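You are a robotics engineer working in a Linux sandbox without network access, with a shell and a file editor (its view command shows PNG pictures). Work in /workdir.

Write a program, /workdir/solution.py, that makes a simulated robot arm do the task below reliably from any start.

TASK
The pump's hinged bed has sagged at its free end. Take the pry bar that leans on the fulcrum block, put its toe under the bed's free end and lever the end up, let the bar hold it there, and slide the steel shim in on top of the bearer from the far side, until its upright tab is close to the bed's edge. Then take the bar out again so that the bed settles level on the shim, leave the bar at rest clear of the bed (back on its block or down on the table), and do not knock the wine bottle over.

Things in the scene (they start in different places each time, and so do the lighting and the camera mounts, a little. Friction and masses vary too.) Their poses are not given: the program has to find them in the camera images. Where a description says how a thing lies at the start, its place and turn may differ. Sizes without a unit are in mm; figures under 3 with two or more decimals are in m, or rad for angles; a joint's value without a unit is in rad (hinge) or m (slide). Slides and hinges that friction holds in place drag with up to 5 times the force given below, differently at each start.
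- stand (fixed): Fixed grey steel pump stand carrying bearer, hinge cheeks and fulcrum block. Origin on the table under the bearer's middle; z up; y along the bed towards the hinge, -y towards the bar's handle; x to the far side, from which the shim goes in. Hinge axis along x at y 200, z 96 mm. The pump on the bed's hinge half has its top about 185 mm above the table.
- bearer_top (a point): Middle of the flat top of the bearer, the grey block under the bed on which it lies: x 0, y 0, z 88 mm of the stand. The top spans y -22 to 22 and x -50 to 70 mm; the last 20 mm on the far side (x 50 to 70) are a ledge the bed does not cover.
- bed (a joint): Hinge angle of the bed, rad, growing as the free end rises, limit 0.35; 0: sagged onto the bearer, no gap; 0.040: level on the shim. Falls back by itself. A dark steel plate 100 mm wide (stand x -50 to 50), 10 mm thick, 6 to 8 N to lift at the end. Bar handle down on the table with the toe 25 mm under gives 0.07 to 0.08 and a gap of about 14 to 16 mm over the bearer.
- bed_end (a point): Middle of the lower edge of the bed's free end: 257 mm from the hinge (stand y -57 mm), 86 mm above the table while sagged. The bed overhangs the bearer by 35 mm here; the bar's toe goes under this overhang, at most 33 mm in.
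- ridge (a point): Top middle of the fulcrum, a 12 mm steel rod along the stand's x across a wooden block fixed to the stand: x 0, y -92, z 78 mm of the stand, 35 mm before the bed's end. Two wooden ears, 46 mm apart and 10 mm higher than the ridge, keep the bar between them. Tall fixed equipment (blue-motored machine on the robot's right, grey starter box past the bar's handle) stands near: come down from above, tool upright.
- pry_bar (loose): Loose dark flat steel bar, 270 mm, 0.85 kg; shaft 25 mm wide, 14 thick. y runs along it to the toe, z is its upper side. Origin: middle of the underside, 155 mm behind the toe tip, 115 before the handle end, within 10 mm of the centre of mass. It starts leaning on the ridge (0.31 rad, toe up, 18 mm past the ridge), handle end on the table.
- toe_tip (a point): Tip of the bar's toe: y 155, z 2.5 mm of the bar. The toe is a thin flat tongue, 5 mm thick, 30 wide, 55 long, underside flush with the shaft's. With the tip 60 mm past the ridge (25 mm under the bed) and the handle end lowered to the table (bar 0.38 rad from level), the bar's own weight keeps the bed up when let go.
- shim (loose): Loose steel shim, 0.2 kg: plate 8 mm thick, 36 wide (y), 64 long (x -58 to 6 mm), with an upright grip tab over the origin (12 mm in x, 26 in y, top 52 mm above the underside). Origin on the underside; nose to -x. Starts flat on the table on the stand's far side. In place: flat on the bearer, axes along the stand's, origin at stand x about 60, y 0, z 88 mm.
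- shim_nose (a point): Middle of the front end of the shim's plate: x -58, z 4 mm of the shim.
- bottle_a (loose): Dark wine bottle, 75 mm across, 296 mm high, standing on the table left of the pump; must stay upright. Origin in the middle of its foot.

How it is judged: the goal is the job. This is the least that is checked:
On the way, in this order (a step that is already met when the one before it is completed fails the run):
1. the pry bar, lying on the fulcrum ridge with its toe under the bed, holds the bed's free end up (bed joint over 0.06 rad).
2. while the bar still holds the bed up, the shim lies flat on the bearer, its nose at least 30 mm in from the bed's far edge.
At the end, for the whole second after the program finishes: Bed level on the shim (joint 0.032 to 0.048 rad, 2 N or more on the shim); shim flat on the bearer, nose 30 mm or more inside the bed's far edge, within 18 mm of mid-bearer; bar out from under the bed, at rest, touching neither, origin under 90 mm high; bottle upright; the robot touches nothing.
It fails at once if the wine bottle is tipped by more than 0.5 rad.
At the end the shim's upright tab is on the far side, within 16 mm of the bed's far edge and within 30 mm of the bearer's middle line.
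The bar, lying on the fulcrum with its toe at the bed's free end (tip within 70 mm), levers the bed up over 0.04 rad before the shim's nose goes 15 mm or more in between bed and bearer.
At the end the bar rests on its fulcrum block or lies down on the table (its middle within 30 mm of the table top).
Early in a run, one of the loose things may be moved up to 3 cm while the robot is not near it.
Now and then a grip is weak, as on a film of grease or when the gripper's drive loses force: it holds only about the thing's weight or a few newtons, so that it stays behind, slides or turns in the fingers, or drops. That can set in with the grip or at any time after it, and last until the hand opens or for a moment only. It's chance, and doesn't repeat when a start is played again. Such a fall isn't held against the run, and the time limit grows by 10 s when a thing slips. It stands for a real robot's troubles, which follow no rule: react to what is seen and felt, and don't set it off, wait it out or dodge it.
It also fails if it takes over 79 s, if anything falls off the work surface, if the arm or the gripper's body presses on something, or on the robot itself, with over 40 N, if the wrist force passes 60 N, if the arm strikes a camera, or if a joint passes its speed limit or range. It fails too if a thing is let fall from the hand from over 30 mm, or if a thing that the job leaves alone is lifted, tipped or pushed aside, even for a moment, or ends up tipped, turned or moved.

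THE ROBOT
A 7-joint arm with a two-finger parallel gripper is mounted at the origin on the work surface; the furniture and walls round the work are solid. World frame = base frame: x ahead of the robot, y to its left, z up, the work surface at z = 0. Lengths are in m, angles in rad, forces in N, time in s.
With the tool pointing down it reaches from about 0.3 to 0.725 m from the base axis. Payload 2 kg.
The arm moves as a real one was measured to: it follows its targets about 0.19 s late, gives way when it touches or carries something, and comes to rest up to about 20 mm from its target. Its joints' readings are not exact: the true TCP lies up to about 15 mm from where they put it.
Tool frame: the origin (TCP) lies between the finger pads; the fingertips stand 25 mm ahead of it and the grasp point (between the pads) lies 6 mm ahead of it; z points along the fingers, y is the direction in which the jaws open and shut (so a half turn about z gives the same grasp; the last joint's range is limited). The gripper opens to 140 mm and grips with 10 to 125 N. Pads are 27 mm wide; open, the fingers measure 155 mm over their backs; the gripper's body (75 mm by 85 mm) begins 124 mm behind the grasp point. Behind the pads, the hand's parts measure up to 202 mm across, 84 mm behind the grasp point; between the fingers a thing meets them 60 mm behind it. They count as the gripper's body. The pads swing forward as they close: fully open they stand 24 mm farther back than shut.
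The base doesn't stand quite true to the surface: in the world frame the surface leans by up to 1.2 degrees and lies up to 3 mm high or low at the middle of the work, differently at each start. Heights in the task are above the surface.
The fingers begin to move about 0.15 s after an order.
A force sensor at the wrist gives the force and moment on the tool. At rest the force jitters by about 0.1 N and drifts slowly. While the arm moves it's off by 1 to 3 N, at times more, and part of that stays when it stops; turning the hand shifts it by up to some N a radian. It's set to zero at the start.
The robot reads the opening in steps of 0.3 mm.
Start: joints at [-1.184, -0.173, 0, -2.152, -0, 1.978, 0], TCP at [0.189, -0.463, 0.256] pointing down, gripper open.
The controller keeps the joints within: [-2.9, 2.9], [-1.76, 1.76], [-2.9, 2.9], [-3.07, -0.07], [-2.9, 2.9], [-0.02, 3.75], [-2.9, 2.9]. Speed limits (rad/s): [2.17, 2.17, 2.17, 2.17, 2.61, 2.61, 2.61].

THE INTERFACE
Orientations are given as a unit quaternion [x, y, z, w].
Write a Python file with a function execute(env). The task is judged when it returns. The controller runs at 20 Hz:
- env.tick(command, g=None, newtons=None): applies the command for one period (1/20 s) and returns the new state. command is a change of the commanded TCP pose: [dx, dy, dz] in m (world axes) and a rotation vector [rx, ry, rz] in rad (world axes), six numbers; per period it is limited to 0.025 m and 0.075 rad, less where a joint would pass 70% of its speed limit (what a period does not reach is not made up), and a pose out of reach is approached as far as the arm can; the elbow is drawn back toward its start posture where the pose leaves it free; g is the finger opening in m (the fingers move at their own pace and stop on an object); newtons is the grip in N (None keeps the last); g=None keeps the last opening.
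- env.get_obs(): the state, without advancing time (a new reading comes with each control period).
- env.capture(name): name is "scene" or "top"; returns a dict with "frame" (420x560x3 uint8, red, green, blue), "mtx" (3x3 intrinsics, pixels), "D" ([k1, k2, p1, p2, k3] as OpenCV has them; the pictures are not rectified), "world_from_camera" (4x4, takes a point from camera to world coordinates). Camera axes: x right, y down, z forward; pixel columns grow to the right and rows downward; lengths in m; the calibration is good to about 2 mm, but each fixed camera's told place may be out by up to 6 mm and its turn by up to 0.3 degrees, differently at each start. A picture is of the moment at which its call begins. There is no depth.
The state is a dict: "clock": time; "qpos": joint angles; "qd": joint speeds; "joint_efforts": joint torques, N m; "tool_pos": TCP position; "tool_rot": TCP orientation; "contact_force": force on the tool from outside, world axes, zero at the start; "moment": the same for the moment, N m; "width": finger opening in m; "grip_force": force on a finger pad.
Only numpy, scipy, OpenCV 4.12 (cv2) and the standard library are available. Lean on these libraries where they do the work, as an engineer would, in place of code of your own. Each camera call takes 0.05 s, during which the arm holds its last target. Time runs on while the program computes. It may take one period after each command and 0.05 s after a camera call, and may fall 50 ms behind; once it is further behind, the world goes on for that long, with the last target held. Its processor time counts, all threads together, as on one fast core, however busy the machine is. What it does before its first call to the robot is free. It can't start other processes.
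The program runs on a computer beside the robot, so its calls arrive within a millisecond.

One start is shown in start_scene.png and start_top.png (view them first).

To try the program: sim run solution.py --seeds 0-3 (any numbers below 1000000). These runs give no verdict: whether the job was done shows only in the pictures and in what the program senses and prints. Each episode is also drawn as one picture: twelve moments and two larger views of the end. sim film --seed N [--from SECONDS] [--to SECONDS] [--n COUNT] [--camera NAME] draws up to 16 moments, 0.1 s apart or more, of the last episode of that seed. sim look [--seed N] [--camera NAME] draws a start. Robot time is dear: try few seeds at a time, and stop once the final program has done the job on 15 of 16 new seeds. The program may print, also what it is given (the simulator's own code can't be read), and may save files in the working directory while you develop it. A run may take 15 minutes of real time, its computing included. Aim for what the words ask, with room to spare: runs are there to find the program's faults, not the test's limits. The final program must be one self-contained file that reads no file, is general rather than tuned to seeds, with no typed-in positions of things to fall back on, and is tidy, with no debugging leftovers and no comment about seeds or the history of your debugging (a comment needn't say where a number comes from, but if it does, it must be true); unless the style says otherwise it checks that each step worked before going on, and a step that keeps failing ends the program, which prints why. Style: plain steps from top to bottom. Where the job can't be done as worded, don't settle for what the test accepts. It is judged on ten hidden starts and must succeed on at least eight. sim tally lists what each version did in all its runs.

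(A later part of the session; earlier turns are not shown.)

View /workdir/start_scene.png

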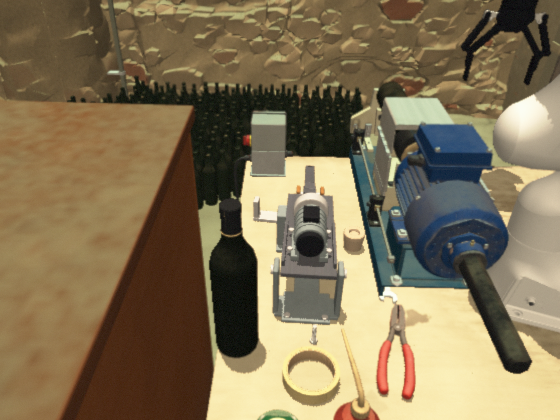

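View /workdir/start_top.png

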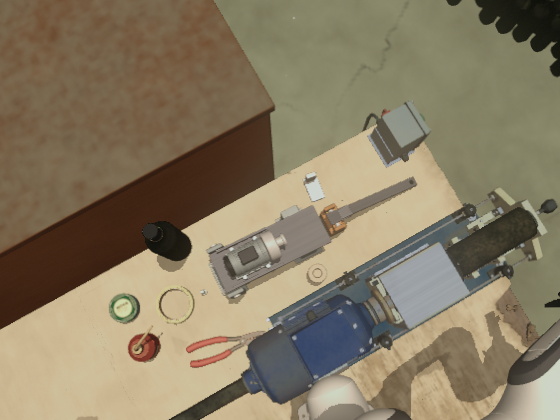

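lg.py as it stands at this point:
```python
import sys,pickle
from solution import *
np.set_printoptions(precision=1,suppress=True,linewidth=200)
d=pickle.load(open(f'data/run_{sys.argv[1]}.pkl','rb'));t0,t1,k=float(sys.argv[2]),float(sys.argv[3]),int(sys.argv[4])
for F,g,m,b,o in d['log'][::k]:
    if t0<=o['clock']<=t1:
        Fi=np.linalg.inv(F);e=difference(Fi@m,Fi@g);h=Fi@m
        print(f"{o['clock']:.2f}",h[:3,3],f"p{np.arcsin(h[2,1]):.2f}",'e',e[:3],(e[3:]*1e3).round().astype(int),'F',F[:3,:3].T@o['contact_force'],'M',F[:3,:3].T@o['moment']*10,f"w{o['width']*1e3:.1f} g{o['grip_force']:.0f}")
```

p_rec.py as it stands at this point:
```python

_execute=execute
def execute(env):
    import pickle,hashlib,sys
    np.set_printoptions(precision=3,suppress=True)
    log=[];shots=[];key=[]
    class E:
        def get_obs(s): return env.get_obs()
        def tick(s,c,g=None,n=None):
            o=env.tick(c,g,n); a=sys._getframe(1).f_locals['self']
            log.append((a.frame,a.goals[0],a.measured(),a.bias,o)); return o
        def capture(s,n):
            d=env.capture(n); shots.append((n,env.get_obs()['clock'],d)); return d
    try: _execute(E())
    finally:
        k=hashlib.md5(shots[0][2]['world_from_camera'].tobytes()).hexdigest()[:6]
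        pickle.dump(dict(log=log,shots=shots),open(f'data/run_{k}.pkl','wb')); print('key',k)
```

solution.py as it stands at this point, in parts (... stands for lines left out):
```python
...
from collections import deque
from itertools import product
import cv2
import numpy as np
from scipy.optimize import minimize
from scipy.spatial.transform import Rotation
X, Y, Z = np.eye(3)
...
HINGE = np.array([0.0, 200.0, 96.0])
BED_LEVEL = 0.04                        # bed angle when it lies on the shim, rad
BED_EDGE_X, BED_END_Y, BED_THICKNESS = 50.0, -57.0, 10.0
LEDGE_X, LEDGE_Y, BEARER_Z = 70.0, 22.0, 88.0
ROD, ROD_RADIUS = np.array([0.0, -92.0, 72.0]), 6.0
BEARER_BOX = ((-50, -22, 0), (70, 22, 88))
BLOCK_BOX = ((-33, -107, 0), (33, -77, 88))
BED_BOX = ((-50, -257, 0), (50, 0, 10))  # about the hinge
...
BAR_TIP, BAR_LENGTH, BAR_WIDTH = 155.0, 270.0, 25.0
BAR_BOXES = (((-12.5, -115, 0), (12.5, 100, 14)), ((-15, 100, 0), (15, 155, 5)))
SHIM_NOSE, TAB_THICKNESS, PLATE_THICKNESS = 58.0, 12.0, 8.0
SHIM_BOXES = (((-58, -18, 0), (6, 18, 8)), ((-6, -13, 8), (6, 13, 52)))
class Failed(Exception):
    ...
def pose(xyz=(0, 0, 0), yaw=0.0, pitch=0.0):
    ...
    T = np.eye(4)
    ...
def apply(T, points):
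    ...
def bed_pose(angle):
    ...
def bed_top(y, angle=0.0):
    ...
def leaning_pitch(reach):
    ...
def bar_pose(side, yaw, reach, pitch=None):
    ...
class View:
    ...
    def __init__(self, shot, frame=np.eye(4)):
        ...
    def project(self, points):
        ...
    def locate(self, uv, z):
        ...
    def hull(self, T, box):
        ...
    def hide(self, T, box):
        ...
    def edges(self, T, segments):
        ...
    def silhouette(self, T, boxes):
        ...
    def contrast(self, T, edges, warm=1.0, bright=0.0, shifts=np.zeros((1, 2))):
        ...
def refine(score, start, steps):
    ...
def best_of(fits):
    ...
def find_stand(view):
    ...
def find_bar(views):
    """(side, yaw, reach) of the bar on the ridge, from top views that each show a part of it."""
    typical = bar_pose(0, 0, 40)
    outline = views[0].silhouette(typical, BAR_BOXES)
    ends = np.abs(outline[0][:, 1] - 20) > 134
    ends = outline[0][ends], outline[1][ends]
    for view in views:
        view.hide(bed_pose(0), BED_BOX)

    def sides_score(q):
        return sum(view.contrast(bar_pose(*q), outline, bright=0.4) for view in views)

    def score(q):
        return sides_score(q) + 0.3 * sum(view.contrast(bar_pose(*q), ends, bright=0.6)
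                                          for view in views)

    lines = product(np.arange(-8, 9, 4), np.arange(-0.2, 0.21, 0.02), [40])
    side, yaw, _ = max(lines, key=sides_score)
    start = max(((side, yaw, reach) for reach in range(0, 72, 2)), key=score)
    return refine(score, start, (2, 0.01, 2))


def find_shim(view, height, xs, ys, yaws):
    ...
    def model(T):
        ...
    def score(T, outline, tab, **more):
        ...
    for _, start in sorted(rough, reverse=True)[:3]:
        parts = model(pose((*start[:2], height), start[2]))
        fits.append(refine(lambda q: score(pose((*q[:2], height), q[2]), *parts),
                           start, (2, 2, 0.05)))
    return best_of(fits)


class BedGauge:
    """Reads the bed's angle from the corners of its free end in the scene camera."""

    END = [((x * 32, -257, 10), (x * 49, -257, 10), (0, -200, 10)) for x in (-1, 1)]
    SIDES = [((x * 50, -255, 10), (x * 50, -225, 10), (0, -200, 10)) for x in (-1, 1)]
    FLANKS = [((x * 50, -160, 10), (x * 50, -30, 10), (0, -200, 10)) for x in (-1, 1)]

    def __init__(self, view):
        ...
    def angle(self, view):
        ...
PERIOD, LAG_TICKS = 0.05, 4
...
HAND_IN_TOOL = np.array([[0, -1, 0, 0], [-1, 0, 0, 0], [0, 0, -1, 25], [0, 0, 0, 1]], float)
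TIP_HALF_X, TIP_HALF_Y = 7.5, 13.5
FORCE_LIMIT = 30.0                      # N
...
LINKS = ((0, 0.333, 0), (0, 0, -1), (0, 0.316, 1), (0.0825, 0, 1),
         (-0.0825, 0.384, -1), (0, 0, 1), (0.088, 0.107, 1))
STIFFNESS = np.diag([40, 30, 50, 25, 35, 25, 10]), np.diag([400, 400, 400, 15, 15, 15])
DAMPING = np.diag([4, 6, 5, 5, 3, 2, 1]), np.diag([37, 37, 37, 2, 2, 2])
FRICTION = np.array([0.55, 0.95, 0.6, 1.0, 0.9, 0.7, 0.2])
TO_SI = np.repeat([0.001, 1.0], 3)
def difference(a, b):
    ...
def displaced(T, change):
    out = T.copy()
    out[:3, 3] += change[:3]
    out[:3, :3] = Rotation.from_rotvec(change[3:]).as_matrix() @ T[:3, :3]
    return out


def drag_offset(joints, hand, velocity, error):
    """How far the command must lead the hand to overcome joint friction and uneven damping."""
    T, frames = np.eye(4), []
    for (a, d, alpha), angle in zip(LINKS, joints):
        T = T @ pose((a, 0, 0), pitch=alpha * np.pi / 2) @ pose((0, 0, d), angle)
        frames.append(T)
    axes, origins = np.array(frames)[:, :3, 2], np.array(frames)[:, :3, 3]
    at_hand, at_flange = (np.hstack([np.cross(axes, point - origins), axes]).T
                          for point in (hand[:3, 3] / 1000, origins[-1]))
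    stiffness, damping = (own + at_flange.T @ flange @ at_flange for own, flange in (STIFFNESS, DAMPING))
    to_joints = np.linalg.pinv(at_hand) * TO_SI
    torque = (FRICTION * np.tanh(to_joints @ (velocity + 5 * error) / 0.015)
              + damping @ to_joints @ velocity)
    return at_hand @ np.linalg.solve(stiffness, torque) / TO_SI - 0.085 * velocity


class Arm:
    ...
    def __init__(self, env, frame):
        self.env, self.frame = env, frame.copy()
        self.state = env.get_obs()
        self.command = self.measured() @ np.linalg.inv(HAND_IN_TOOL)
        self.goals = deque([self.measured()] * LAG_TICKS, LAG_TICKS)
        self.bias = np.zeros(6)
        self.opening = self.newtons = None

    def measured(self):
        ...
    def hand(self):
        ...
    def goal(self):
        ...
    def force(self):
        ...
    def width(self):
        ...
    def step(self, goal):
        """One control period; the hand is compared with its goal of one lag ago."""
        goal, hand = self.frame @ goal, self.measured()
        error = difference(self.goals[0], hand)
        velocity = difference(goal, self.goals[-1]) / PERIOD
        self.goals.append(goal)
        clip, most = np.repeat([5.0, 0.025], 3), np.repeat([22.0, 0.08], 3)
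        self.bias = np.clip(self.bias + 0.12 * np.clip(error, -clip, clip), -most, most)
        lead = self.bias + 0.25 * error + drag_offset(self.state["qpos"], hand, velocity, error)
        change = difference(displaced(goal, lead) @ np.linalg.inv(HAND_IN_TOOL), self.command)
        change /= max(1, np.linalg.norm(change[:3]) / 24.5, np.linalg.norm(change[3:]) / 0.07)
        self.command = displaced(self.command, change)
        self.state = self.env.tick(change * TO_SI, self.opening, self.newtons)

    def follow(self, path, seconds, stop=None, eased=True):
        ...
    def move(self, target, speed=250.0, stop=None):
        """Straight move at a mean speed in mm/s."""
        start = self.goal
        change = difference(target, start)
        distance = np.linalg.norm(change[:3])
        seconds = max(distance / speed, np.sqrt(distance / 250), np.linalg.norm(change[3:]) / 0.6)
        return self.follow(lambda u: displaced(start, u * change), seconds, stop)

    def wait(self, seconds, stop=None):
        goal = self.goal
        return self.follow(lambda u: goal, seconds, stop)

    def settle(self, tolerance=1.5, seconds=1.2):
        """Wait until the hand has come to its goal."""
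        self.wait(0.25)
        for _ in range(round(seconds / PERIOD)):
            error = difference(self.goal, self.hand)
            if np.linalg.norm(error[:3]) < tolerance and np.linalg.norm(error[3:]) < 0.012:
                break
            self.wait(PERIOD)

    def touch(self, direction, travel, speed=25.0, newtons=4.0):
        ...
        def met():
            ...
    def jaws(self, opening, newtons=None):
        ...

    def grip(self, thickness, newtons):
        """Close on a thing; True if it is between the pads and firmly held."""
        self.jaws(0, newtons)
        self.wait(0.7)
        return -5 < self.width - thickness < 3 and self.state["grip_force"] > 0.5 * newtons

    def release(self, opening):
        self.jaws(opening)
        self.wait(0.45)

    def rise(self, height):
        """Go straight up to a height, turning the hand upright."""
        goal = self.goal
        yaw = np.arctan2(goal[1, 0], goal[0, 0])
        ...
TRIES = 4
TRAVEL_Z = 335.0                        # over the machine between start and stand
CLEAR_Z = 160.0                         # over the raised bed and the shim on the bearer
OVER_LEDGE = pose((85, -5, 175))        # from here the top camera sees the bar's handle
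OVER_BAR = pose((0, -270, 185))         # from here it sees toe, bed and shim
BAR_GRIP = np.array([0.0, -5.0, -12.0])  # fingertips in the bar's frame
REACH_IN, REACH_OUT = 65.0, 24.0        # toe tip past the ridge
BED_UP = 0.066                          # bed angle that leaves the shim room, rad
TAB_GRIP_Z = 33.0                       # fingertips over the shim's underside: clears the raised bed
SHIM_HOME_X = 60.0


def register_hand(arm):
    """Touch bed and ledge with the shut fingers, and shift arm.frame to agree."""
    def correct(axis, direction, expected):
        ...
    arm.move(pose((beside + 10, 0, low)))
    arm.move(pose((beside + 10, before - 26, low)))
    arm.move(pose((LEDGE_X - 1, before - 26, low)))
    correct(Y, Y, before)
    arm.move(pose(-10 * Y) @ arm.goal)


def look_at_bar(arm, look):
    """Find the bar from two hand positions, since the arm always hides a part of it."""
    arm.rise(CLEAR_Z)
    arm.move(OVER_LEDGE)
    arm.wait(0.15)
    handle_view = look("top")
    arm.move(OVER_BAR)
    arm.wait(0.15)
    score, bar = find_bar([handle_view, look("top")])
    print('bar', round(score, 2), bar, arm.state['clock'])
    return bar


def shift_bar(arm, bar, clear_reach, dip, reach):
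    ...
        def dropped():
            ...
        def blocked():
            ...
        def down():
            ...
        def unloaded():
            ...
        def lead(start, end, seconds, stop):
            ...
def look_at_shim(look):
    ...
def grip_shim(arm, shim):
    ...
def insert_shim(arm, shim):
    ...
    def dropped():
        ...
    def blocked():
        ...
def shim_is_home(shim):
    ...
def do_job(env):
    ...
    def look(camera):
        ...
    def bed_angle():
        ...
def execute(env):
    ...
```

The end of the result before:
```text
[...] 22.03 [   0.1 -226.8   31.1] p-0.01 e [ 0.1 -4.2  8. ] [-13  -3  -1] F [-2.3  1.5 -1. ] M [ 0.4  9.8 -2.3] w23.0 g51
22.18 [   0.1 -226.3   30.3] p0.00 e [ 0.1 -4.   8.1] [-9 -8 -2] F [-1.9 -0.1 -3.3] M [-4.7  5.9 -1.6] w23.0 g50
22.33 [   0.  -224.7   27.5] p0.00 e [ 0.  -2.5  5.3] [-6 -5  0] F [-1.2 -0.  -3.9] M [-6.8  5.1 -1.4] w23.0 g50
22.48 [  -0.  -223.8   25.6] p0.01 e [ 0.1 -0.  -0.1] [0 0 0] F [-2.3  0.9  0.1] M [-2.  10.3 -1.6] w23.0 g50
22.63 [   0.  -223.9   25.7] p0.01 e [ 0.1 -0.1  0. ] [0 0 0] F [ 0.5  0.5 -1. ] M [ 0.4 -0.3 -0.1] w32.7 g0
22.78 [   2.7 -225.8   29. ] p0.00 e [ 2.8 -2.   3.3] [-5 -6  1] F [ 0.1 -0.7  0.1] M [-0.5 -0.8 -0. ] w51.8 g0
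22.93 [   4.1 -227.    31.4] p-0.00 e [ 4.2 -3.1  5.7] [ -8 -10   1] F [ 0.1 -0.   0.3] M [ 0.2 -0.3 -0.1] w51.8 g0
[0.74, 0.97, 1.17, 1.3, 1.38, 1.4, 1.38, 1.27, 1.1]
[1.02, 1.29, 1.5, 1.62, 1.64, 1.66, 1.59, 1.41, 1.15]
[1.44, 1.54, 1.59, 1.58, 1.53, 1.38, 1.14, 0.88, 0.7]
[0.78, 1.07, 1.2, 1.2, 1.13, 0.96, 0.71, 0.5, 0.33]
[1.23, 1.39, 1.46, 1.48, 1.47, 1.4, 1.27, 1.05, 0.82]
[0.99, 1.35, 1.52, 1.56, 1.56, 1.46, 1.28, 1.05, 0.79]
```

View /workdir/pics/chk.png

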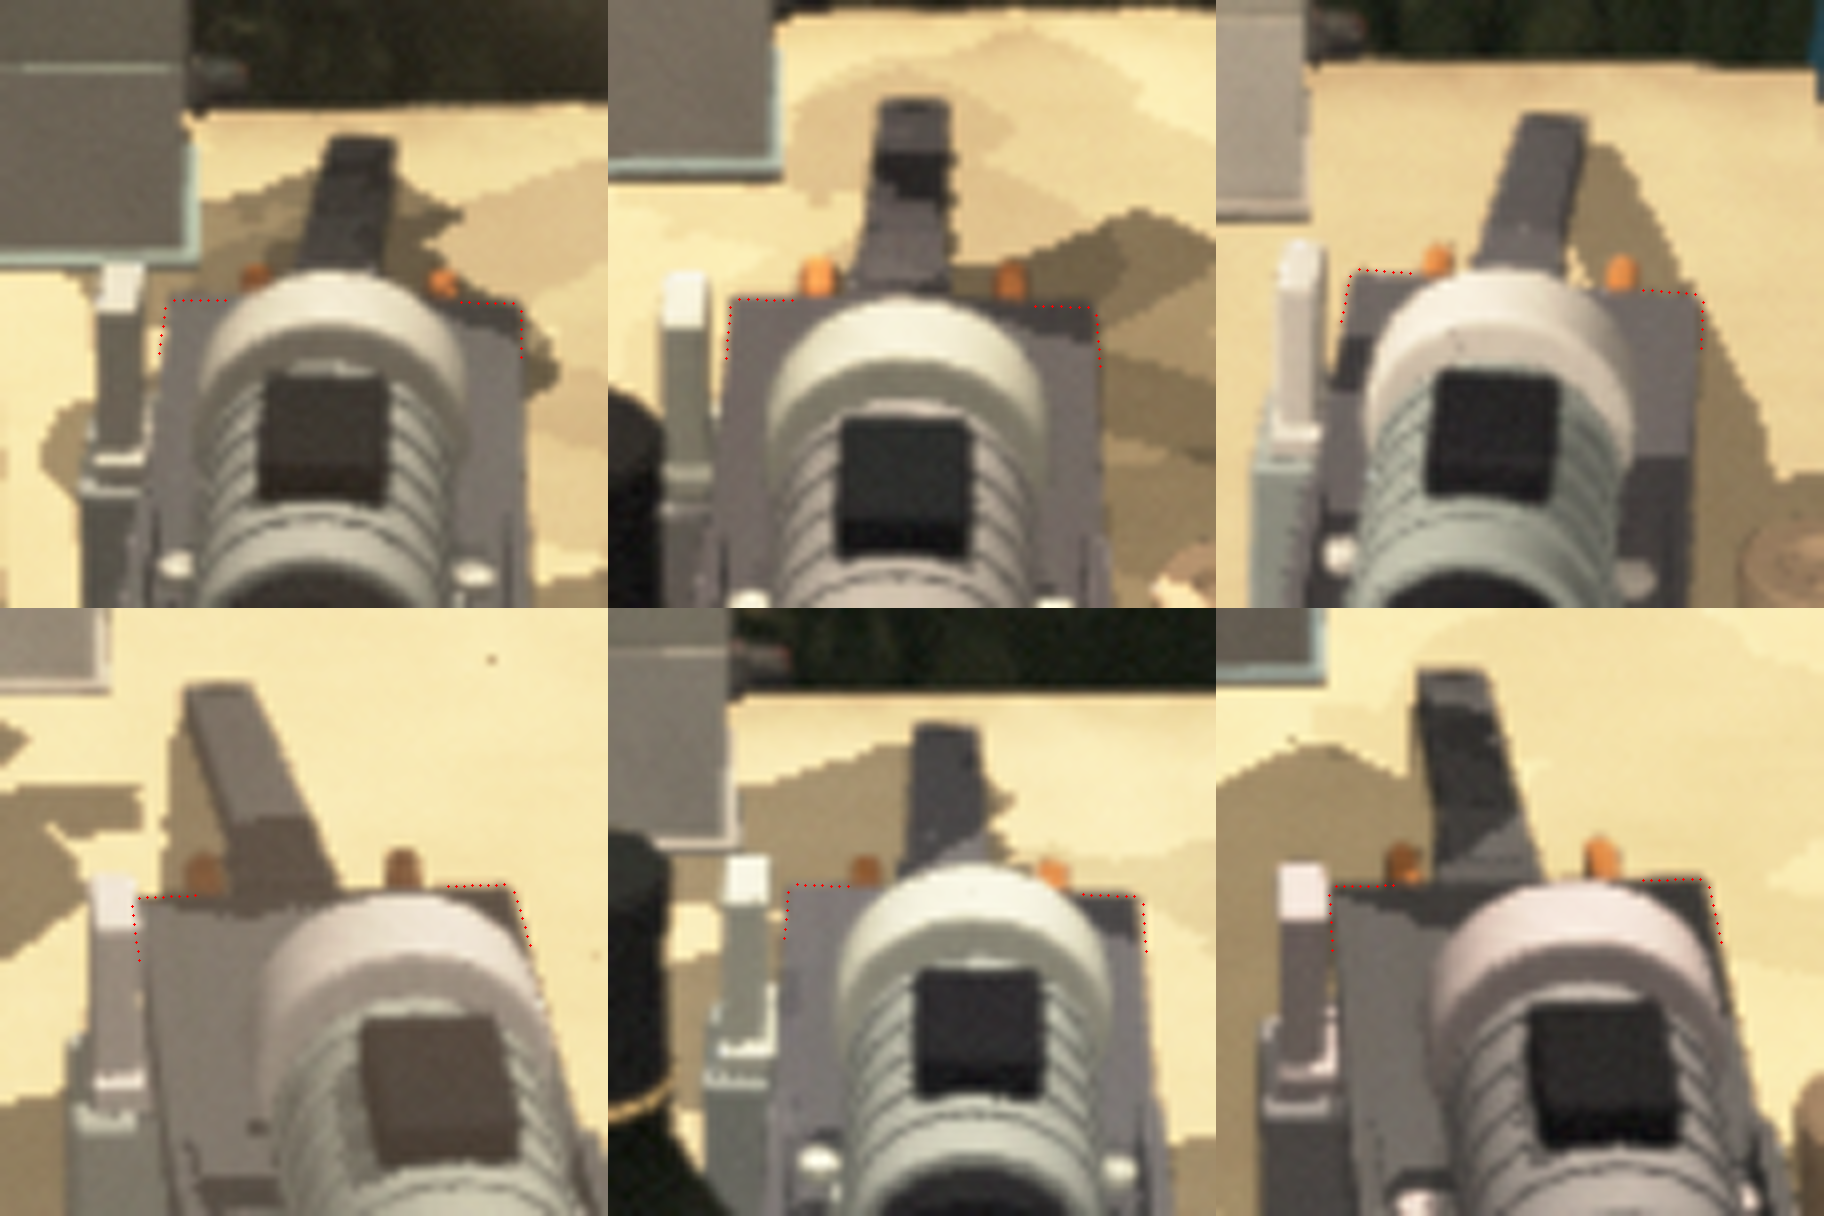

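```bash
cd /workdir; sim tally; python3 - <<'E'
import pickle,glob
from solution import *
np.set_printoptions(precision=0,suppress=True,linewidth=220)
R=[]
for f in sorted(glob.glob('data/run_*.pkl')):
    d=pickle.load(open(f,'rb'));S=find_stand(View(d['shots'][0][2]));R.append([View(s,S) for n,t,s in d['shots'] if n=='scene'])
G=BedGauge
for wm,br in((1,1),(1,0),(1,.4),(0,1)):
  for side in (1,):
    out=[];up=[]
    for sc in R:
        v=sc[0];e=v.edges(bed_pose(0),2*G.END+G.SIDES)
        sh=np.array(list(product(np.arange(-10,10.1,.2),repeat=2)));s=sh[[v.contrast(bed_pose(0),e,wm,br,sh).argmax()]]
        A=np.arange(-.01,.11,.001)
        def ang(w):
            f=np.array([w.contrast(bed_pose(a),e,wm,br,s)[0] for a in A]);k=np.maximum(f-(f.max()-.15*(wm+br)),0);return (A*k).sum()/k.sum()
        a0=ang(v)
        out.append(ang(sc[-1])-a0);up.append(ang(sc[-2])-a0)
    print(wm,br,np.array(out)*1e3,round(np.std(out),4),np.array(up)*1e3)
E
```

```text
version 1, grab.py: 8 runs, on seeds 0-7; peak wrist force 0 N, highest fall 0 mm, largest shift of a thing to be left alone 0 mm
version 2, exp1.py: 1 runs, on seeds 0; peak wrist force 17 N, highest fall 0 mm, largest shift of a thing to be left alone 0 mm
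version 3, grab.py: 20 runs, on seeds 8-27; peak wrist force 0 N, highest fall 0 mm, largest shift of a thing to be left alone 0 mm
version 4, dev.py: 1 runs, on seeds 0; peak wrist force 10 N, highest fall 0 mm, largest shift of a thing to be left alone 0 mm
version 5, dev.py: 4 runs, on seeds 1-4; peak wrist force 11 N, highest fall 0 mm, largest shift of a thing to be left alone 0 mm
version 6, dev.py: 12 runs, on seeds 5-16; peak wrist force 19 N, highest fall 0 mm, largest shift of a thing to be left alone 0 mm
The program as it stands hasn't run.
1 1 [41. 39. 44. 44. 39. 42. 42. 38. 39. 46. 42. 43. 42. 39. 38. 41. 41.] 0.0021 [81. 83. 82. 80. 74. 80. 76. 82. 75. 77. 81. 82. 78. 86. 70. 82. 70.]
1 0 [42. 44. 44. 42. 33. 44. 42. 39. 39. 46. 41. 43. 41. 43. 36. 41. 40.] 0.0031 [82. 87. 83. 79. 73. 81. 76. 82. 76. 77. 80. 81. 77. 87. 71. 83. 72.]
1 0.4 [42. 41. 44. 43. 37. 43. 42. 38. 39. 46. 42. 43. 42. 41. 38. 41. 40.] 0.0022 [81. 85. 82. 80. 73. 80. 76. 82. 75. 77. 81. 82. 78. 87. 71. 82. 71.]
0 1 [42. 35. 44. 49. 40. 39. 41. 37.  7. 46. 81. 41. 41. 33. 37.  9. 48.] 0.0155 [81. 78. 80. 82. 75. 79. 75. 82.  9. 77. 82. 82. 76. 84. 69. 14. 69.]
```

```bash
cd /workdir; python3 - <<'E'
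s=open('p_vision.py').read()
a=s.index('class BedGauge')
s=s[:a]+'''class Cameras:
    """Both fixed cameras; what they find is given in the stand's frame."""

    # The corners of the bed's free end, which the scene camera sees on either side of the pump.
    BED_CORNERS = ([((x * 32, -257, 10), (x * 49, -257, 10), (0, -200, 10)) for x in (-1, 1, -1, 1)]
                   + [((x * 50, -255, 10), (x * 50, -225, 10), (0, -200, 10)) for x in (-1, 1)])

    def __init__(self, env):
        self.env = env
        self.stand = find_stand(View(env.capture("top")))
        # The bed is still sagged, so what it seems off by is the cameras' disagreement.
        view = self.view("scene")
        self.corners = view.edges(bed_pose(0), self.BED_CORNERS)
        shifts = np.array(list(product(np.arange(-10, 10.1, 0.25), repeat=2)))
        self.shift = shifts[[view.contrast(bed_pose(0), self.corners, 1, 0.7, shifts).argmax()]]
        self.sagged = self.seeming_angle(view)

    def view(self, camera):
        return View(self.env.capture(camera), self.stand)

    def seeming_angle(self, view):
        angles = np.arange(-0.02, 0.12, 0.002)
        scores = np.concatenate([view.contrast(bed_pose(angle), self.corners, 1, 0.7, self.shift)
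                                 for angle in angles])
        return np.average(angles, weights=np.maximum(scores - scores.max() + 0.25, 0))

    def bed_angle(self):
        return self.seeming_angle(self.view("scene")) - self.sagged

    def shim_on_table(self):
        """(x, y, z, yaw) of the shim if it lies flat on the table, or None."""
        view = self.view("top")
        for T, box in ((bed_pose(0.06), BED_BOX), (pose(), BEARER_BOX), (pose(), BLOCK_BOX)):
            view.hide(T, box)
        score, q = find_shim(view, 0, np.arange(70, 220, 3), np.arange(-200, 80, 3),
                             np.arange(-1.5, 1.51, 0.15))
        print('  on table', round(score, 2), q)  #DBG
        return np.insert(q, 2, 0) if score > 0.6 else None

    def shim_on_bearer(self):
        """(x, y, z, yaw) of the shim if it shows on the bearer, or None."""
        view = self.view("top")
        view.hide(bed_pose(0.06), BED_BOX)
        score, q = find_shim(view, BEARER_Z, np.arange(54, 116, 2), np.arange(-24, 25, 2),
                             np.arange(-0.3, 0.31, 0.1))
        print('  on bearer', round(score, 2), q)  #DBG
        return np.insert(q, 2, BEARER_Z) if score > 0.33 else None
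'''
s=s.replace('''    return refine(score, start, (2, 0.01, 2))
''','''    fit, bar = refine(score, start, (2, 0.01, 2))
    print('  bar', round(fit, 2), bar)  #DBG
    return bar if fit > 0.35 * len(views) else None
''').replace('''"""(side, yaw, reach) of the bar on the ridge, from top views that each show a part of it."""''','''"""(side, yaw, reach) of the bar on the ridge, or None; each top view shows a part of it."""''')
open('p_vision.py','w').write(s)

s=open('p_motion.py').read()
def rep(a,b):
    global s
    assert a in s,a
    s=s.replace(a,b)
rep('''def drag_offset(joints, hand, velocity, error):
    """How far the command must lead the hand to overcome joint friction and uneven damping."""''','''def drag_offset(joints, hand, velocity, error, load):
    """How far the command must lead the hand against joint friction, uneven damping and a load."""''')
rep("+ damping @ to_joints @ velocity)","+ damping @ to_joints @ velocity + load * at_hand[2])")
rep('''        lead = self.bias + 0.25 * error + drag_offset(self.state["qpos"], hand, velocity, error)
''','''        drag = drag_offset(self.state["qpos"], hand, velocity, error, self.load)
        lead = self.bias + 0.25 * error + drag
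''')
rep("        self.opening = self.newtons = None\n","        self.load = 0.0                 # weight carried, N\n        self.opening = self.newtons = None\n")
rep('''    def wait(self''','''    def descend(self, target):
        """Slow move in among things; False if the fingers land on one."""
        free = self.force

        def bumped():
            return np.linalg.norm(self.force - free) > 8

        return self.move(target, 100, bumped) and self.wait(0.2, bumped)

    def wait(self''')
rep('''        self.wait(0.25)
        for _ in range(round''','''        self.wait(0.2)
        for _ in range(round''')
rep('''    def release(self, opening):
''','''    def release(self, opening):
        self.load = 0.0
''')
a=s.index('def look_at_bar')
s=s[:a]+'''def withdraw(arm):
    """Go where the arm leaves toe, bed and shim in view."""
    arm.rise(CLEAR_Z)
    arm.move(OVER_BAR)
    arm.wait(0.15)


def look_at_bar(arm, cameras):
    """Find the bar from two hand positions, since the arm always hides a part of it."""
    arm.rise(CLEAR_Z)
    arm.move(OVER_LEDGE)
    arm.wait(0.15)
    handle_view = cameras.view("top")
    withdraw(arm)
    return find_bar([handle_view, cameras.view("top")])


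def grip_bar(arm, bar):
    """Take the bar just behind its centre of mass. Returns the wrist force before, or None."""
    grasp = pose(apply(bar_pose(*bar), BAR_GRIP), bar[1])
    arm.jaws(52)
    arm.move(pose(65 * Z) @ grasp)
    if not arm.descend(grasp):
        return None
    arm.settle(2)
    empty = arm.force
    return empty if arm.grip(BAR_WIDTH, 90) else None


def shift_bar(arm, bar, empty, clear_reach, dip, reach):
    """Tip the gripped bar to pitch `dip` on the ridge, slide it to `reach` and lay it down."""
    lying = np.append(bar, leaning_pitch(bar[2]))
    # The jaws centre and align the bar; along the pads it stays as it lay.
    held_at = apply(np.linalg.inv(bar_pose(*lying)), arm.hand[:3, 3]) * (0, 1, 1)
    in_hand = pose(held_at, pitch=-lying[3])

    def dropped():
        return arm.width < BAR_WIDTH - 8

    def blocked():
        return dropped() or abs((arm.force - empty)[1]) > 12

    def pressing(newtons):
        return lambda: dropped() or (arm.force - empty)[2] > newtons

    def lead(start, end, seconds, stop):
        return (arm.follow(lambda u: bar_pose(*(start + u * (end - start))) @ in_hand, seconds, stop)
                and arm.wait(0.2, stop))

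    arm.load = BAR_WEIGHT
    tipped, slid = np.array([0, 0, clear_reach, dip]), np.array([0, 0, reach, dip])
    moved = lead(lying, tipped, 1.5, blocked)
    if moved:
        # A bar that floats above the ridge would meet the bed's end, so feel for the ridge.
        if (arm.force - empty)[2] < -0.7 * BAR_WEIGHT:
            print('  ridge', arm.force - empty, arm.hand[:3, 3])  #DBG
            arm.touch(-Z, 14, 20, 2)
            in_hand = pose(-Z * (bar_pose(*tipped) @ in_hand - arm.goal)[2, 3]) @ in_hand
        print('  ridge', arm.force - empty, arm.hand[:3, 3])  #DBG
        moved = lead(tipped, slid, 1.1, blocked)
    if dropped():
        print("the bar slipped out of the fingers")
        return
    if not moved:
        print("the bar caught on something")
        slid = tipped
        arm.move(bar_pose(*tipped) @ in_hand, 40, dropped)
    lead(slid, np.append(slid[:3], leaning_pitch(slid[2])), 2.0, pressing(8))
    # Hand its weight over to table and ridge before letting go.
    arm.load = 0.0
    lowered = arm.goal
    arm.follow(lambda u: pose(-15 * u * Z) @ lowered, 1.0, pressing(-2), eased=False)


def move_bar(arm, bar, clear_reach, dip, reach):
    empty = grip_bar(arm, bar)
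    if empty is None:
        print("no firm grip on the bar")
    else:
        shift_bar(arm, bar, empty, clear_reach, dip, reach)
    arm.release(52)
    withdraw(arm)


def grip_shim(arm, shim):
    """Take the tab across its thickness. On the table the plate is first felt for its height."""
    x, y, z, yaw = shim
    arm.jaws(40)
    arm.move(pose((x, y, CLEAR_Z), yaw))
    if z < BEARER_Z:
        arm.move(pose((x, y, z + 68), yaw))
        plate = arm.touch(-Z, 20) if arm.descend(pose((x, y, PLATE_THICKNESS + 10), yaw)) else None
        print('  plate', plate)  #DBG
        if plate is None:
            return False
        arm.move(pose((x, y, plate[2] - PLATE_THICKNESS + TAB_GRIP_Z), yaw))
    elif not arm.descend(pose((x, y, z + TAB_GRIP_Z), yaw)):
        return False
    arm.settle()
    return arm.grip(TAB_THICKNESS, 50)


def insert_shim(arm, shim):
    """Carry the gripped shim to the ledge and slide it in; True if it was felt to go home."""
    def dropped():
        return arm.width < TAB_THICKNESS - 6

    x, y, z, _ = shim
    route = []
    if z < BEARER_Z:
        nose_on_ledge = BED_EDGE_X + SHIM_NOSE + 5
        clear_x = max(x, SHIM_NOSE + 8 + (LEDGE_X if y > -50 else BED_EDGE_X))
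        carry_z = BEARER_Z + TAB_GRIP_Z + 16
        route = [pose((clear_x, y, arm.goal[2, 3] + 15)), pose((clear_x, y, carry_z)),
                 pose((nose_on_ledge + 3, 0, carry_z)), pose((nose_on_ledge, 0, carry_z - 9))]
        if not all(arm.move(place, 150, dropped) for place in route):
            return False
        arm.settle(2)
        r = arm.touch(-Z, 13, 15, 3)
        print('  ledge', r, arm.hand[:3, 3])  #DBG
    slide_z = max(arm.hand[2, 3] + 1, BEARER_Z + TAB_GRIP_Z - 2)
    arm.move(pose((arm.goal[0, 3], 0, slide_z)))
    free = arm.force

    def blocked():
        return dropped() or (arm.force - free)[0] > 10

    if arm.move(pose((SHIM_HOME_X, 0, slide_z)), 35, blocked):
        arm.wait(0.5, blocked)
    print('  in', arm.hand[:3, 3], arm.force - free)  #DBG
    if dropped():
        return False
    if arm.hand[0, 3] > LEDGE_X + 5 and route:
        # Let go here, it would tip off the ledge: take it back to the table.
        if all(arm.move(place, 150, dropped) for place in route[::-1]):
            arm.touch(-Z, 25)
        return False
    return arm.hand[0, 3] < SHIM_HOME_X + 4.5


def lever_bed_up(arm, cameras):
    for _ in range(TRIES):
        bar = look_at_bar(arm, cameras)
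        if bar is None:
            raise Failed("the bar does not lie on the ridge")
        toe_is_under = bar[2] > 36 and cameras.bed_angle() > 0.015
        move_bar(arm, bar, bar[2] if toe_is_under else min(bar[2], 26), -0.10, REACH_IN)
        angle = cameras.bed_angle()
        print(f"bed levered to {angle:.3f} rad")
        if angle > BED_UP:
            return
    raise Failed("the bar does not hold the bed up")


def place_shim(arm, cameras):
    """Returns where the bar was last seen."""
    bar, felt_home = None, False
    for attempt in range(TRIES + 1):
        shim = cameras.shim_on_table()
        if shim is None:
            shim = cameras.shim_on_bearer()
            # Against the ledge the shim shows poorly, so touch decides unless sight disagrees.
            if felt_home and (shim is None or (shim[0] < SHIM_HOME_X + 4.5 and abs(shim[1]) < 12)):
                print("shim is in")
                return bar
        if shim is None:
            raise Failed("the shim lies flat neither on the table nor on the bearer")
        if attempt == TRIES:
            raise Failed("the shim does not go in")
        if cameras.bed_angle() < BED_UP - 0.008:
            lever_bed_up(arm, cameras)
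        felt_home = grip_shim(arm, shim) and insert_shim(arm, shim)
        if not felt_home:
            print("the shim was missed, slipped or caught on something")
        arm.release(38)
        bar = look_at_bar(arm, cameras)


def take_bar_out(arm, cameras, bar):
    for _ in range(TRIES):
        if bar is None:
            raise Failed("the bar does not lie on the ridge")
        move_bar(arm, bar, bar[2], 0.06, REACH_OUT)
        bar = find_bar([cameras.view("top")])
        if bar is None or bar[2] > REACH_CLEAR:
            bar = look_at_bar(arm, cameras)
        if bar is None or bar[2] <= REACH_CLEAR:
            print("bar is out" if bar is not None else "bar is off the ridge")
            return
    raise Failed("the bar does not come out")


def execute(env):
    try:
        cameras = Cameras(env)
        arm = Arm(env, cameras.stand)
        register_hand(arm)
        lever_bed_up(arm, cameras)
        bar = place_shim(arm, cameras)
        take_bar_out(arm, cameras, bar)
        angle = cameras.bed_angle()
        if abs(angle - BED_LEVEL) > 0.012:
            raise Failed(f"the bed has settled at {angle:.3f} rad, which is not level")
        print(f"done: the bed rests on the shim at {angle:.3f} rad")
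    except Failed as reason:
        print("stopped:", reason)
'''
rep("BED_UP = 0.066 ","REACH_CLEAR = 31.0                      # up to here the toe is out from under the bed\nBAR_WEIGHT = 8.3                        # N\nBED_UP = 0.066 ")
open('p_motion.py','w').write(s)

s=open('p_rec.py').read()
s=s.replace("            o=env.tick(c,g,n);","            g,n=fault(sys._getframe(1).f_locals['self'],g,n)\n            o=env.tick(c,g,n);")
s=s.replace("    class E:",'''    import json,os
    plan=json.load(open('faults.json')) if os.path.exists('faults.json') else {}
    st=dict(on=False,used=False)
    def fault(a,g,n):
        k=hashlib.md5(shots[0][2]['world_from_camera'].tobytes()).hexdigest()[:6]
        if k not in plan: return g,n
        h=a.hand[:3,3];t=a.state['clock'];w=a.width
        if not st['used'] and g==0 and a.state['grip_force']>20 and eval(plan[k],dict(x=h[0],y=h[1],z=h[2],t=t,w=w)):
            st.update(on=True,used=True,t=t,w=w);print('  FAULT',t,h)
        if st['on'] and t<st['t']+.35: return (st['w']+7)/1000,n
        return g,n
    class E:''')
open('p_rec.py','w').write(s)
E
cat > mk.sh <<'E'
cat p_vision.py p_motion.py p_rec.py > dev.py
cat p_vision.py p_motion.py | grep -v '#DBG' | sed 's/r = arm.touch/arm.touch/' > solution.py
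E
sh mk.sh; rm -f faults.json; sim run dev.py --seeds 8; python3 lg.py 1c5223 15.5 23.5 3
```

```text
seed 8: ran (47.93 s, 1.63 s of it while the program computed)
  peaks (forces smoothed over 0.04 s; joint_speed as a share of its limit): {'wrist_N': 8.69, 'joint_speed': 0.38}
  printed:
      bar 2.1 [ 2.342 -0.001 21.13 ]
      ridge [-0.276  3.171 -4.536] [   2.093 -228.298   81.51 ]
    bed levered to 0.079 rad
      on table 1.09 [115.468 -99.011  -0.139]
      plate [116.659 -99.835   6.628]
      ledge [113.616   0.207 118.529] [113.616   0.207 118.529]
      in [ 59.628   0.049 119.994] [ 0.813 -0.386 -4.304]
      bar 1.62 [ 0.607 -0.001 65.123]
      on table 0.41 [154.023 -62.231  -1.462]
      on bearer 0.5 [60.051 -0.585 -0.018]
    shim is in
      ridge [ 0.191  1.337 -4.959] [   2.195 -185.622   63.227]
      bar 0.78 [ 0.867 -0.006 19.58 ]
    bar is out
    done: the bed rests on the shim at 0.040 rad
    key 1c5223
seed 8 drawn, picture: /workdir/pics/film_47_8.png
1 run
15.62 [   3.2 -222.    23.6] p-0.00 e [1.  0.  0.7] [ 0 -2 -1] F [ 0.5 -0.  -0.2] M [ 0.  -0.5 -0. ] w51.8 g0
15.77 [   2.6 -222.7   23.6] p-0.00 e [ 0.4 -0.7  0.6] [ 0 -2 -3] F [-0.1 -2.3 -4.5] M [-7.4  1.9  0.3] w21.4 g89
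15.92 [   1.  -222.8   23.9] p0.00 e [-1.3 -0.7  0.9] [ 1  1 -1] F [-0.9 -0.9  0.8] M [-3.   4.1  0.8] w21.4 g89
16.07 [   1.  -222.8   23.9] p0.00 e [-1.2 -0.8  0.9] [ 1  1 -1] F [-1.  -0.9  1.2] M [-3.1  4.7  1. ] w21.4 g90
16.22 [   1.1 -222.8   23.8] p0.00 e [-1.2 -0.7  0.9] [ 1  1 -1] F [-1.4 -1.1  1.4] M [-3.7  5.9  1. ] w21.4 g90
16.37 [   1.3 -223.1   24.2] p-0.00 e [-0.9 -0.3  0.2] [1 1 1] F [ 0.4  0.2 -7.1] M [ 1.6 -0.3  0.1] w21.4 g89
16.52 [   2.7 -223.9   24.8] p-0.01 e [ 0.6 -0.2 -1.8] [ 7  0 10] F [ 0.3  0.8 -5.8] M [ 6.2 -0.7  0.1] w21.4 g89
16.67 [   2.7 -226.    29. ] p-0.04 e [ 0.8 -0.6 -2.5] [16  0  9] F [ 0.4  0.  -7.3] M [ 4.2 -1.6 -0.3] w21.4 g89
16.82 [   1.6 -229.8   35.1] p-0.09 e [ 0.  -2.5 -3.2] [19  1  5] F [ 0.5 -0.  -6. ] M [ 7.4 -2.  -0.6] w21.4 g89
16.97 [   1.8 -231.6   43.4] p-0.15 e [ 0.4 -2.6 -2.9] [20  1  2] F [ 1.  -0.3 -6.8] M [ 6.1 -1.7 -0.2] w21.4 g89
17.12 [   2.2 -232.7   52.7] p-0.21 e [ 1.2 -2.4 -2.2] [19 -1  2] F [ 1.2 -0.2 -6.3] M [ 8.4 -2.1 -0.4] w21.4 g89
17.27 [   2.1 -232.4   61.5] p-0.27 e [ 1.5 -1.3 -1.8] [20 -2  1] F [ 0.6 -0.9 -5.9] M [10.8 -1.6 -0.3] w21.4 g89
17.42 [   2.3 -230.7   69.5] p-0.33 e [ 1.9  0.7 -1.4] [19 -4  1] F [ 0.8 -0.8 -5.6] M [13.2 -0.8 -0.2] w21.4 g89
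17.57 [   2.6 -228.2   75.6] p-0.37 e [ 2.4  3.1 -1.1] [18 -5  4] F [ 0.7  0.1 -6. ] M [16.4 -2.8 -0.3] w21.4 g89
17.72 [   1.6 -227.1   80. ] p-0.40 e [ 1.6  4.  -0.3] [11 -3  1] F [-0.2  2.8 -5.3] M [24.7  0.1 -0.6] w21.4 g89
17.87 [   2.1 -228.    81.4] p-0.42 e [2.1 3.1 0.4] [ 1 -3  1] F [ 0.3  3.3 -4.5] M [28.3 -2.  -0.1] w21.4 g89
18.02 [   2.1 -228.3   81.5] p-0.42 e [2.1 2.8 0.5] [ 0 -3  2] F [ 0.7  2.2 -4.1] M [26.6 -2.3 -0.2] w21.4 g89
18.17 [   1.9 -228.2   81.6] p-0.42 e [1.9 0.7 0.8] [ 0 -4  1] F [ 1.2 -0.3 -4.5] M [18.  -3.8  0. ] w21.4 g89
18.32 [   0.6 -227.4   82.5] p-0.42 e [ 0.6 -4.3  2.3] [-2 -4 -5] F [ 0.7 -1.4 -5.3] M [15.2 -3.2 -0.2] w21.4 g89
18.47 [  -1.3 -222.4   81.9] p-0.42 e [-1.3 -7.3  2.5] [-4  0 -6] F [-0.  -1.9 -4.5] M [13.9 -1.8 -0.4] w21.4 g89
18.62 [  -1.5 -213.5   81. ] p-0.42 e [-1.5 -7.2  2.5] [-3  0 -3] F [ 0.5 -1.7 -4.1] M [13.8 -1.2 -0.2] w21.4 g89
18.77 [  -0.6 -202.6   79.8] p-0.42 e [-0.6 -4.7  2.1] [-3  0  0] F [ 0.2 -1.4 -4.4] M [13.9 -1.4 -0.1] w21.4 g89
18.92 [  -0.1 -193.5   78.8] p-0.42 e [-0.1 -2.3  1.8] [-3  0  1] F [ 0.  -0.9 -3.7] M [12.7 -0.7 -0.3] w21.4 g89
19.07 [   0.8 -189.1   78. ] p-0.42 e [ 0.8 -1.4  1.4] [-2 -2  1] F [-0.5 -1.3 -2.8] M [13.8  0.3 -0.6] w21.4 g89
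19.22 [   0.8 -189.    78. ] p-0.42 e [ 0.8 -1.5  1.4] [-2 -2  2] F [-0.4 -1.2 -2.5] M [13.3  0.8 -0.4] w21.4 g89
19.37 [   0.8 -189.    78. ] p-0.42 e [ 0.8 -1.6  1.5] [-3 -2  2] F [-0.6 -1.6 -2.1] M [11.   1.6 -0.5] w21.4 g89
19.52 [   0.3 -188.7   77.6] p-0.42 e [ 0.3 -1.2  2.3] [-12  -3  -4] F [ 0.8 -1.3 -3.2] M [11.5 -1.4 -0.3] w21.4 g89
19.67 [  -0.5 -187.5   75.6] p-0.39 e [-0.5  0.   2.7] [-17  -4 -11] F [ 0.2 -1.2 -2.8] M [10.5 -1.4 -0.2] w21.4 g89
19.82 [  -0.6 -187.2   72. ] p-0.36 e [-0.6  0.4  2.6] [-19  -2 -10] F [ 0.1 -1.7 -3.5] M [ 8.9 -1.4 -0.2] w21.4 g89
19.97 [  -0.5 -187.2   67.5] p-0.32 e [-0.5  0.   2.4] [-19  -1  -7] F [-0.3 -2.1 -3.1] M [ 6.4 -0.8 -0.3] w21.4 g89
20.12 [  -0.4 -187.1   62.5] p-0.27 e [-0.4 -0.3  2.3] [-20   0  -4] F [-2.2 -0.6  0.2] M [ 7.2  7.2 -1.5] w21.4 g90
20.27 [  -0.6 -186.7   57.9] p-0.22 e [-0.6 -0.7  2.8] [-23  -1  -2] F [ 0.4 -1.9 -3.6] M [ 0.7 -1.  -0.3] w21.4 g89
20.42 [  -1.2 -186.1   52.9] p-0.16 e [-1.2 -1.1  2.9] [-26   3  -3] F [-0.6 -1.5 -3. ] M [-0.4  1.  -0.1] w21.4 g89
20.57 [  -1.7 -185.1   47.2] p-0.11 e [-1.7 -1.4  2.1] [-23   5  -2] F [-0.9 -1.6 -2.7] M [-2.2  2.  -0. ] w21.4 g89
20.72 [  -2.  -183.8   41.9] p-0.05 e [-2.  -1.5  1.2] [-18   6   0] F [-1.2 -2.3 -2.9] M [-5.   4.   0.5] w21.4 g89
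20.87 [  -2.1 -182.4   37.4] p-0.01 e [-2.1 -1.5  0.5] [-13   5   2] F [-1.5 -2.5 -2.5] M [-7.4  5.8  1.3] w21.4 g89
21.02 [  -2.2 -181.1   33.8] p0.03 e [-2.2 -1.5 -0.1] [-8  4  5] F [-2.6 -3.  -2.6] M [-9.1  7.2  2.1] w21.4 g89
21.17 [  -2.3 -180.1   31.2] p0.06 e [-2.3 -1.3 -0.8] [-3  4  6] F [-3.9 -3.2 -0.4] M [-9.4 12.5  2.9] w21.4 g90
21.32 [  -2.3 -179.8   30.9] p0.07 e [-2.3 -1.4 -0.5] [-1  3  5] F [-4.3 -2.6 -1.8] M [-10.8  12.4   3.6] w21.4 g89
21.47 [  -2.3 -179.8   30.8] p0.07 e [0. 0. 0.] [0 0 0] F [-4.5 -2.6  1.4] M [-10.   13.6   3.9] w21.4 g90
21.62 [  -2.5 -179.7   30.6] p0.07 e [-0.2  0.1 -0.3] [0 0 0] F [-4.2 -2.3  6. ] M [-7.2 12.9  3.2] w21.4 g90
21.77 [  -3.3 -178.    28.2] p0.07 e [-1.   1.8 -2.6] [3 4 2] F [ 0.4  0.2 -0.4] M [-1.5 -0.8 -0.1] w51.5 g0
21.92 [  -3.3 -175.6   26. ] p0.08 e [-1.   4.2 -4.8] [6 7 5] F [-0.2 -0.3  0. ] M [-1.7 -0.5 -0. ] w51.8 g0
22.07 [  -3.3 -175.6   26. ] p0.08 e [-1.   4.2 -4.8] [6 7 5] F [ 0.1 -0.3 -0.8] M [-1.7 -0.5 -0. ] w51.8 g0
22.22 [  -2.5 -175.9   30.3] p0.07 e [ -0.2   3.9 -15.7] [13  4  6] F [-0.2 -0.3 -2.3] M [-1.7 -0.6  0. ] w51.8 g0
22.37 [  -1.7 -177.7   54.7] p0.06 e [  0.6   2.1 -26.9] [22  2  6] F [ 0.4 -0.6 -2.1] M [-1.6 -0.2 -0.1] w51.8 g0
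22.52 [   1.7 -181.1  100.2] p0.04 e [  4.   -1.2 -22.1] [19 -3  5] F [ 0.9  0.4 -0. ] M [-1.3 -0.8  0. ] w51.8 g0
22.67 [   3.4 -179.9  145.6] p0.01 e [ 5.8 -0.  -7.2] [  9 -10   4] F [1.6 0.4 2.8] M [-0.2 -1.3 -0. ] w51.8 g0
22.82 [  -0.3 -177.6  167.7] p-0.00 e [2.  4.1 7.2] [ -3 -10   4] F [-0.4  0.7  0.9] M [ 1.6  0.2 -0. ] w51.8 g0
22.97 [  -2.  -187.3  169.1] p-0.01 e [-0.3 15.9  2.6] [-5 -2 -2] F [ 0.5  1.6 -0.4] M [ 1.8 -0.4  0. ] w51.8 g0
23.12 [  -1.2 -215.2  171. ] p-0.00 e [-0.3 20.9 -4.6] [-3  3 -9] F [ 0.5  0.3 -0.1] M [ 0.3 -0.9 -0. ] w51.8 g0
23.27 [  -1.9 -252.2  177.3] p-0.00 e [-1.7 11.1 -5.9] [ -1   4 -12] F [ 0.6 -1.4  0.6] M [-2.3 -0.6 -0. ] w51.8 g0
```

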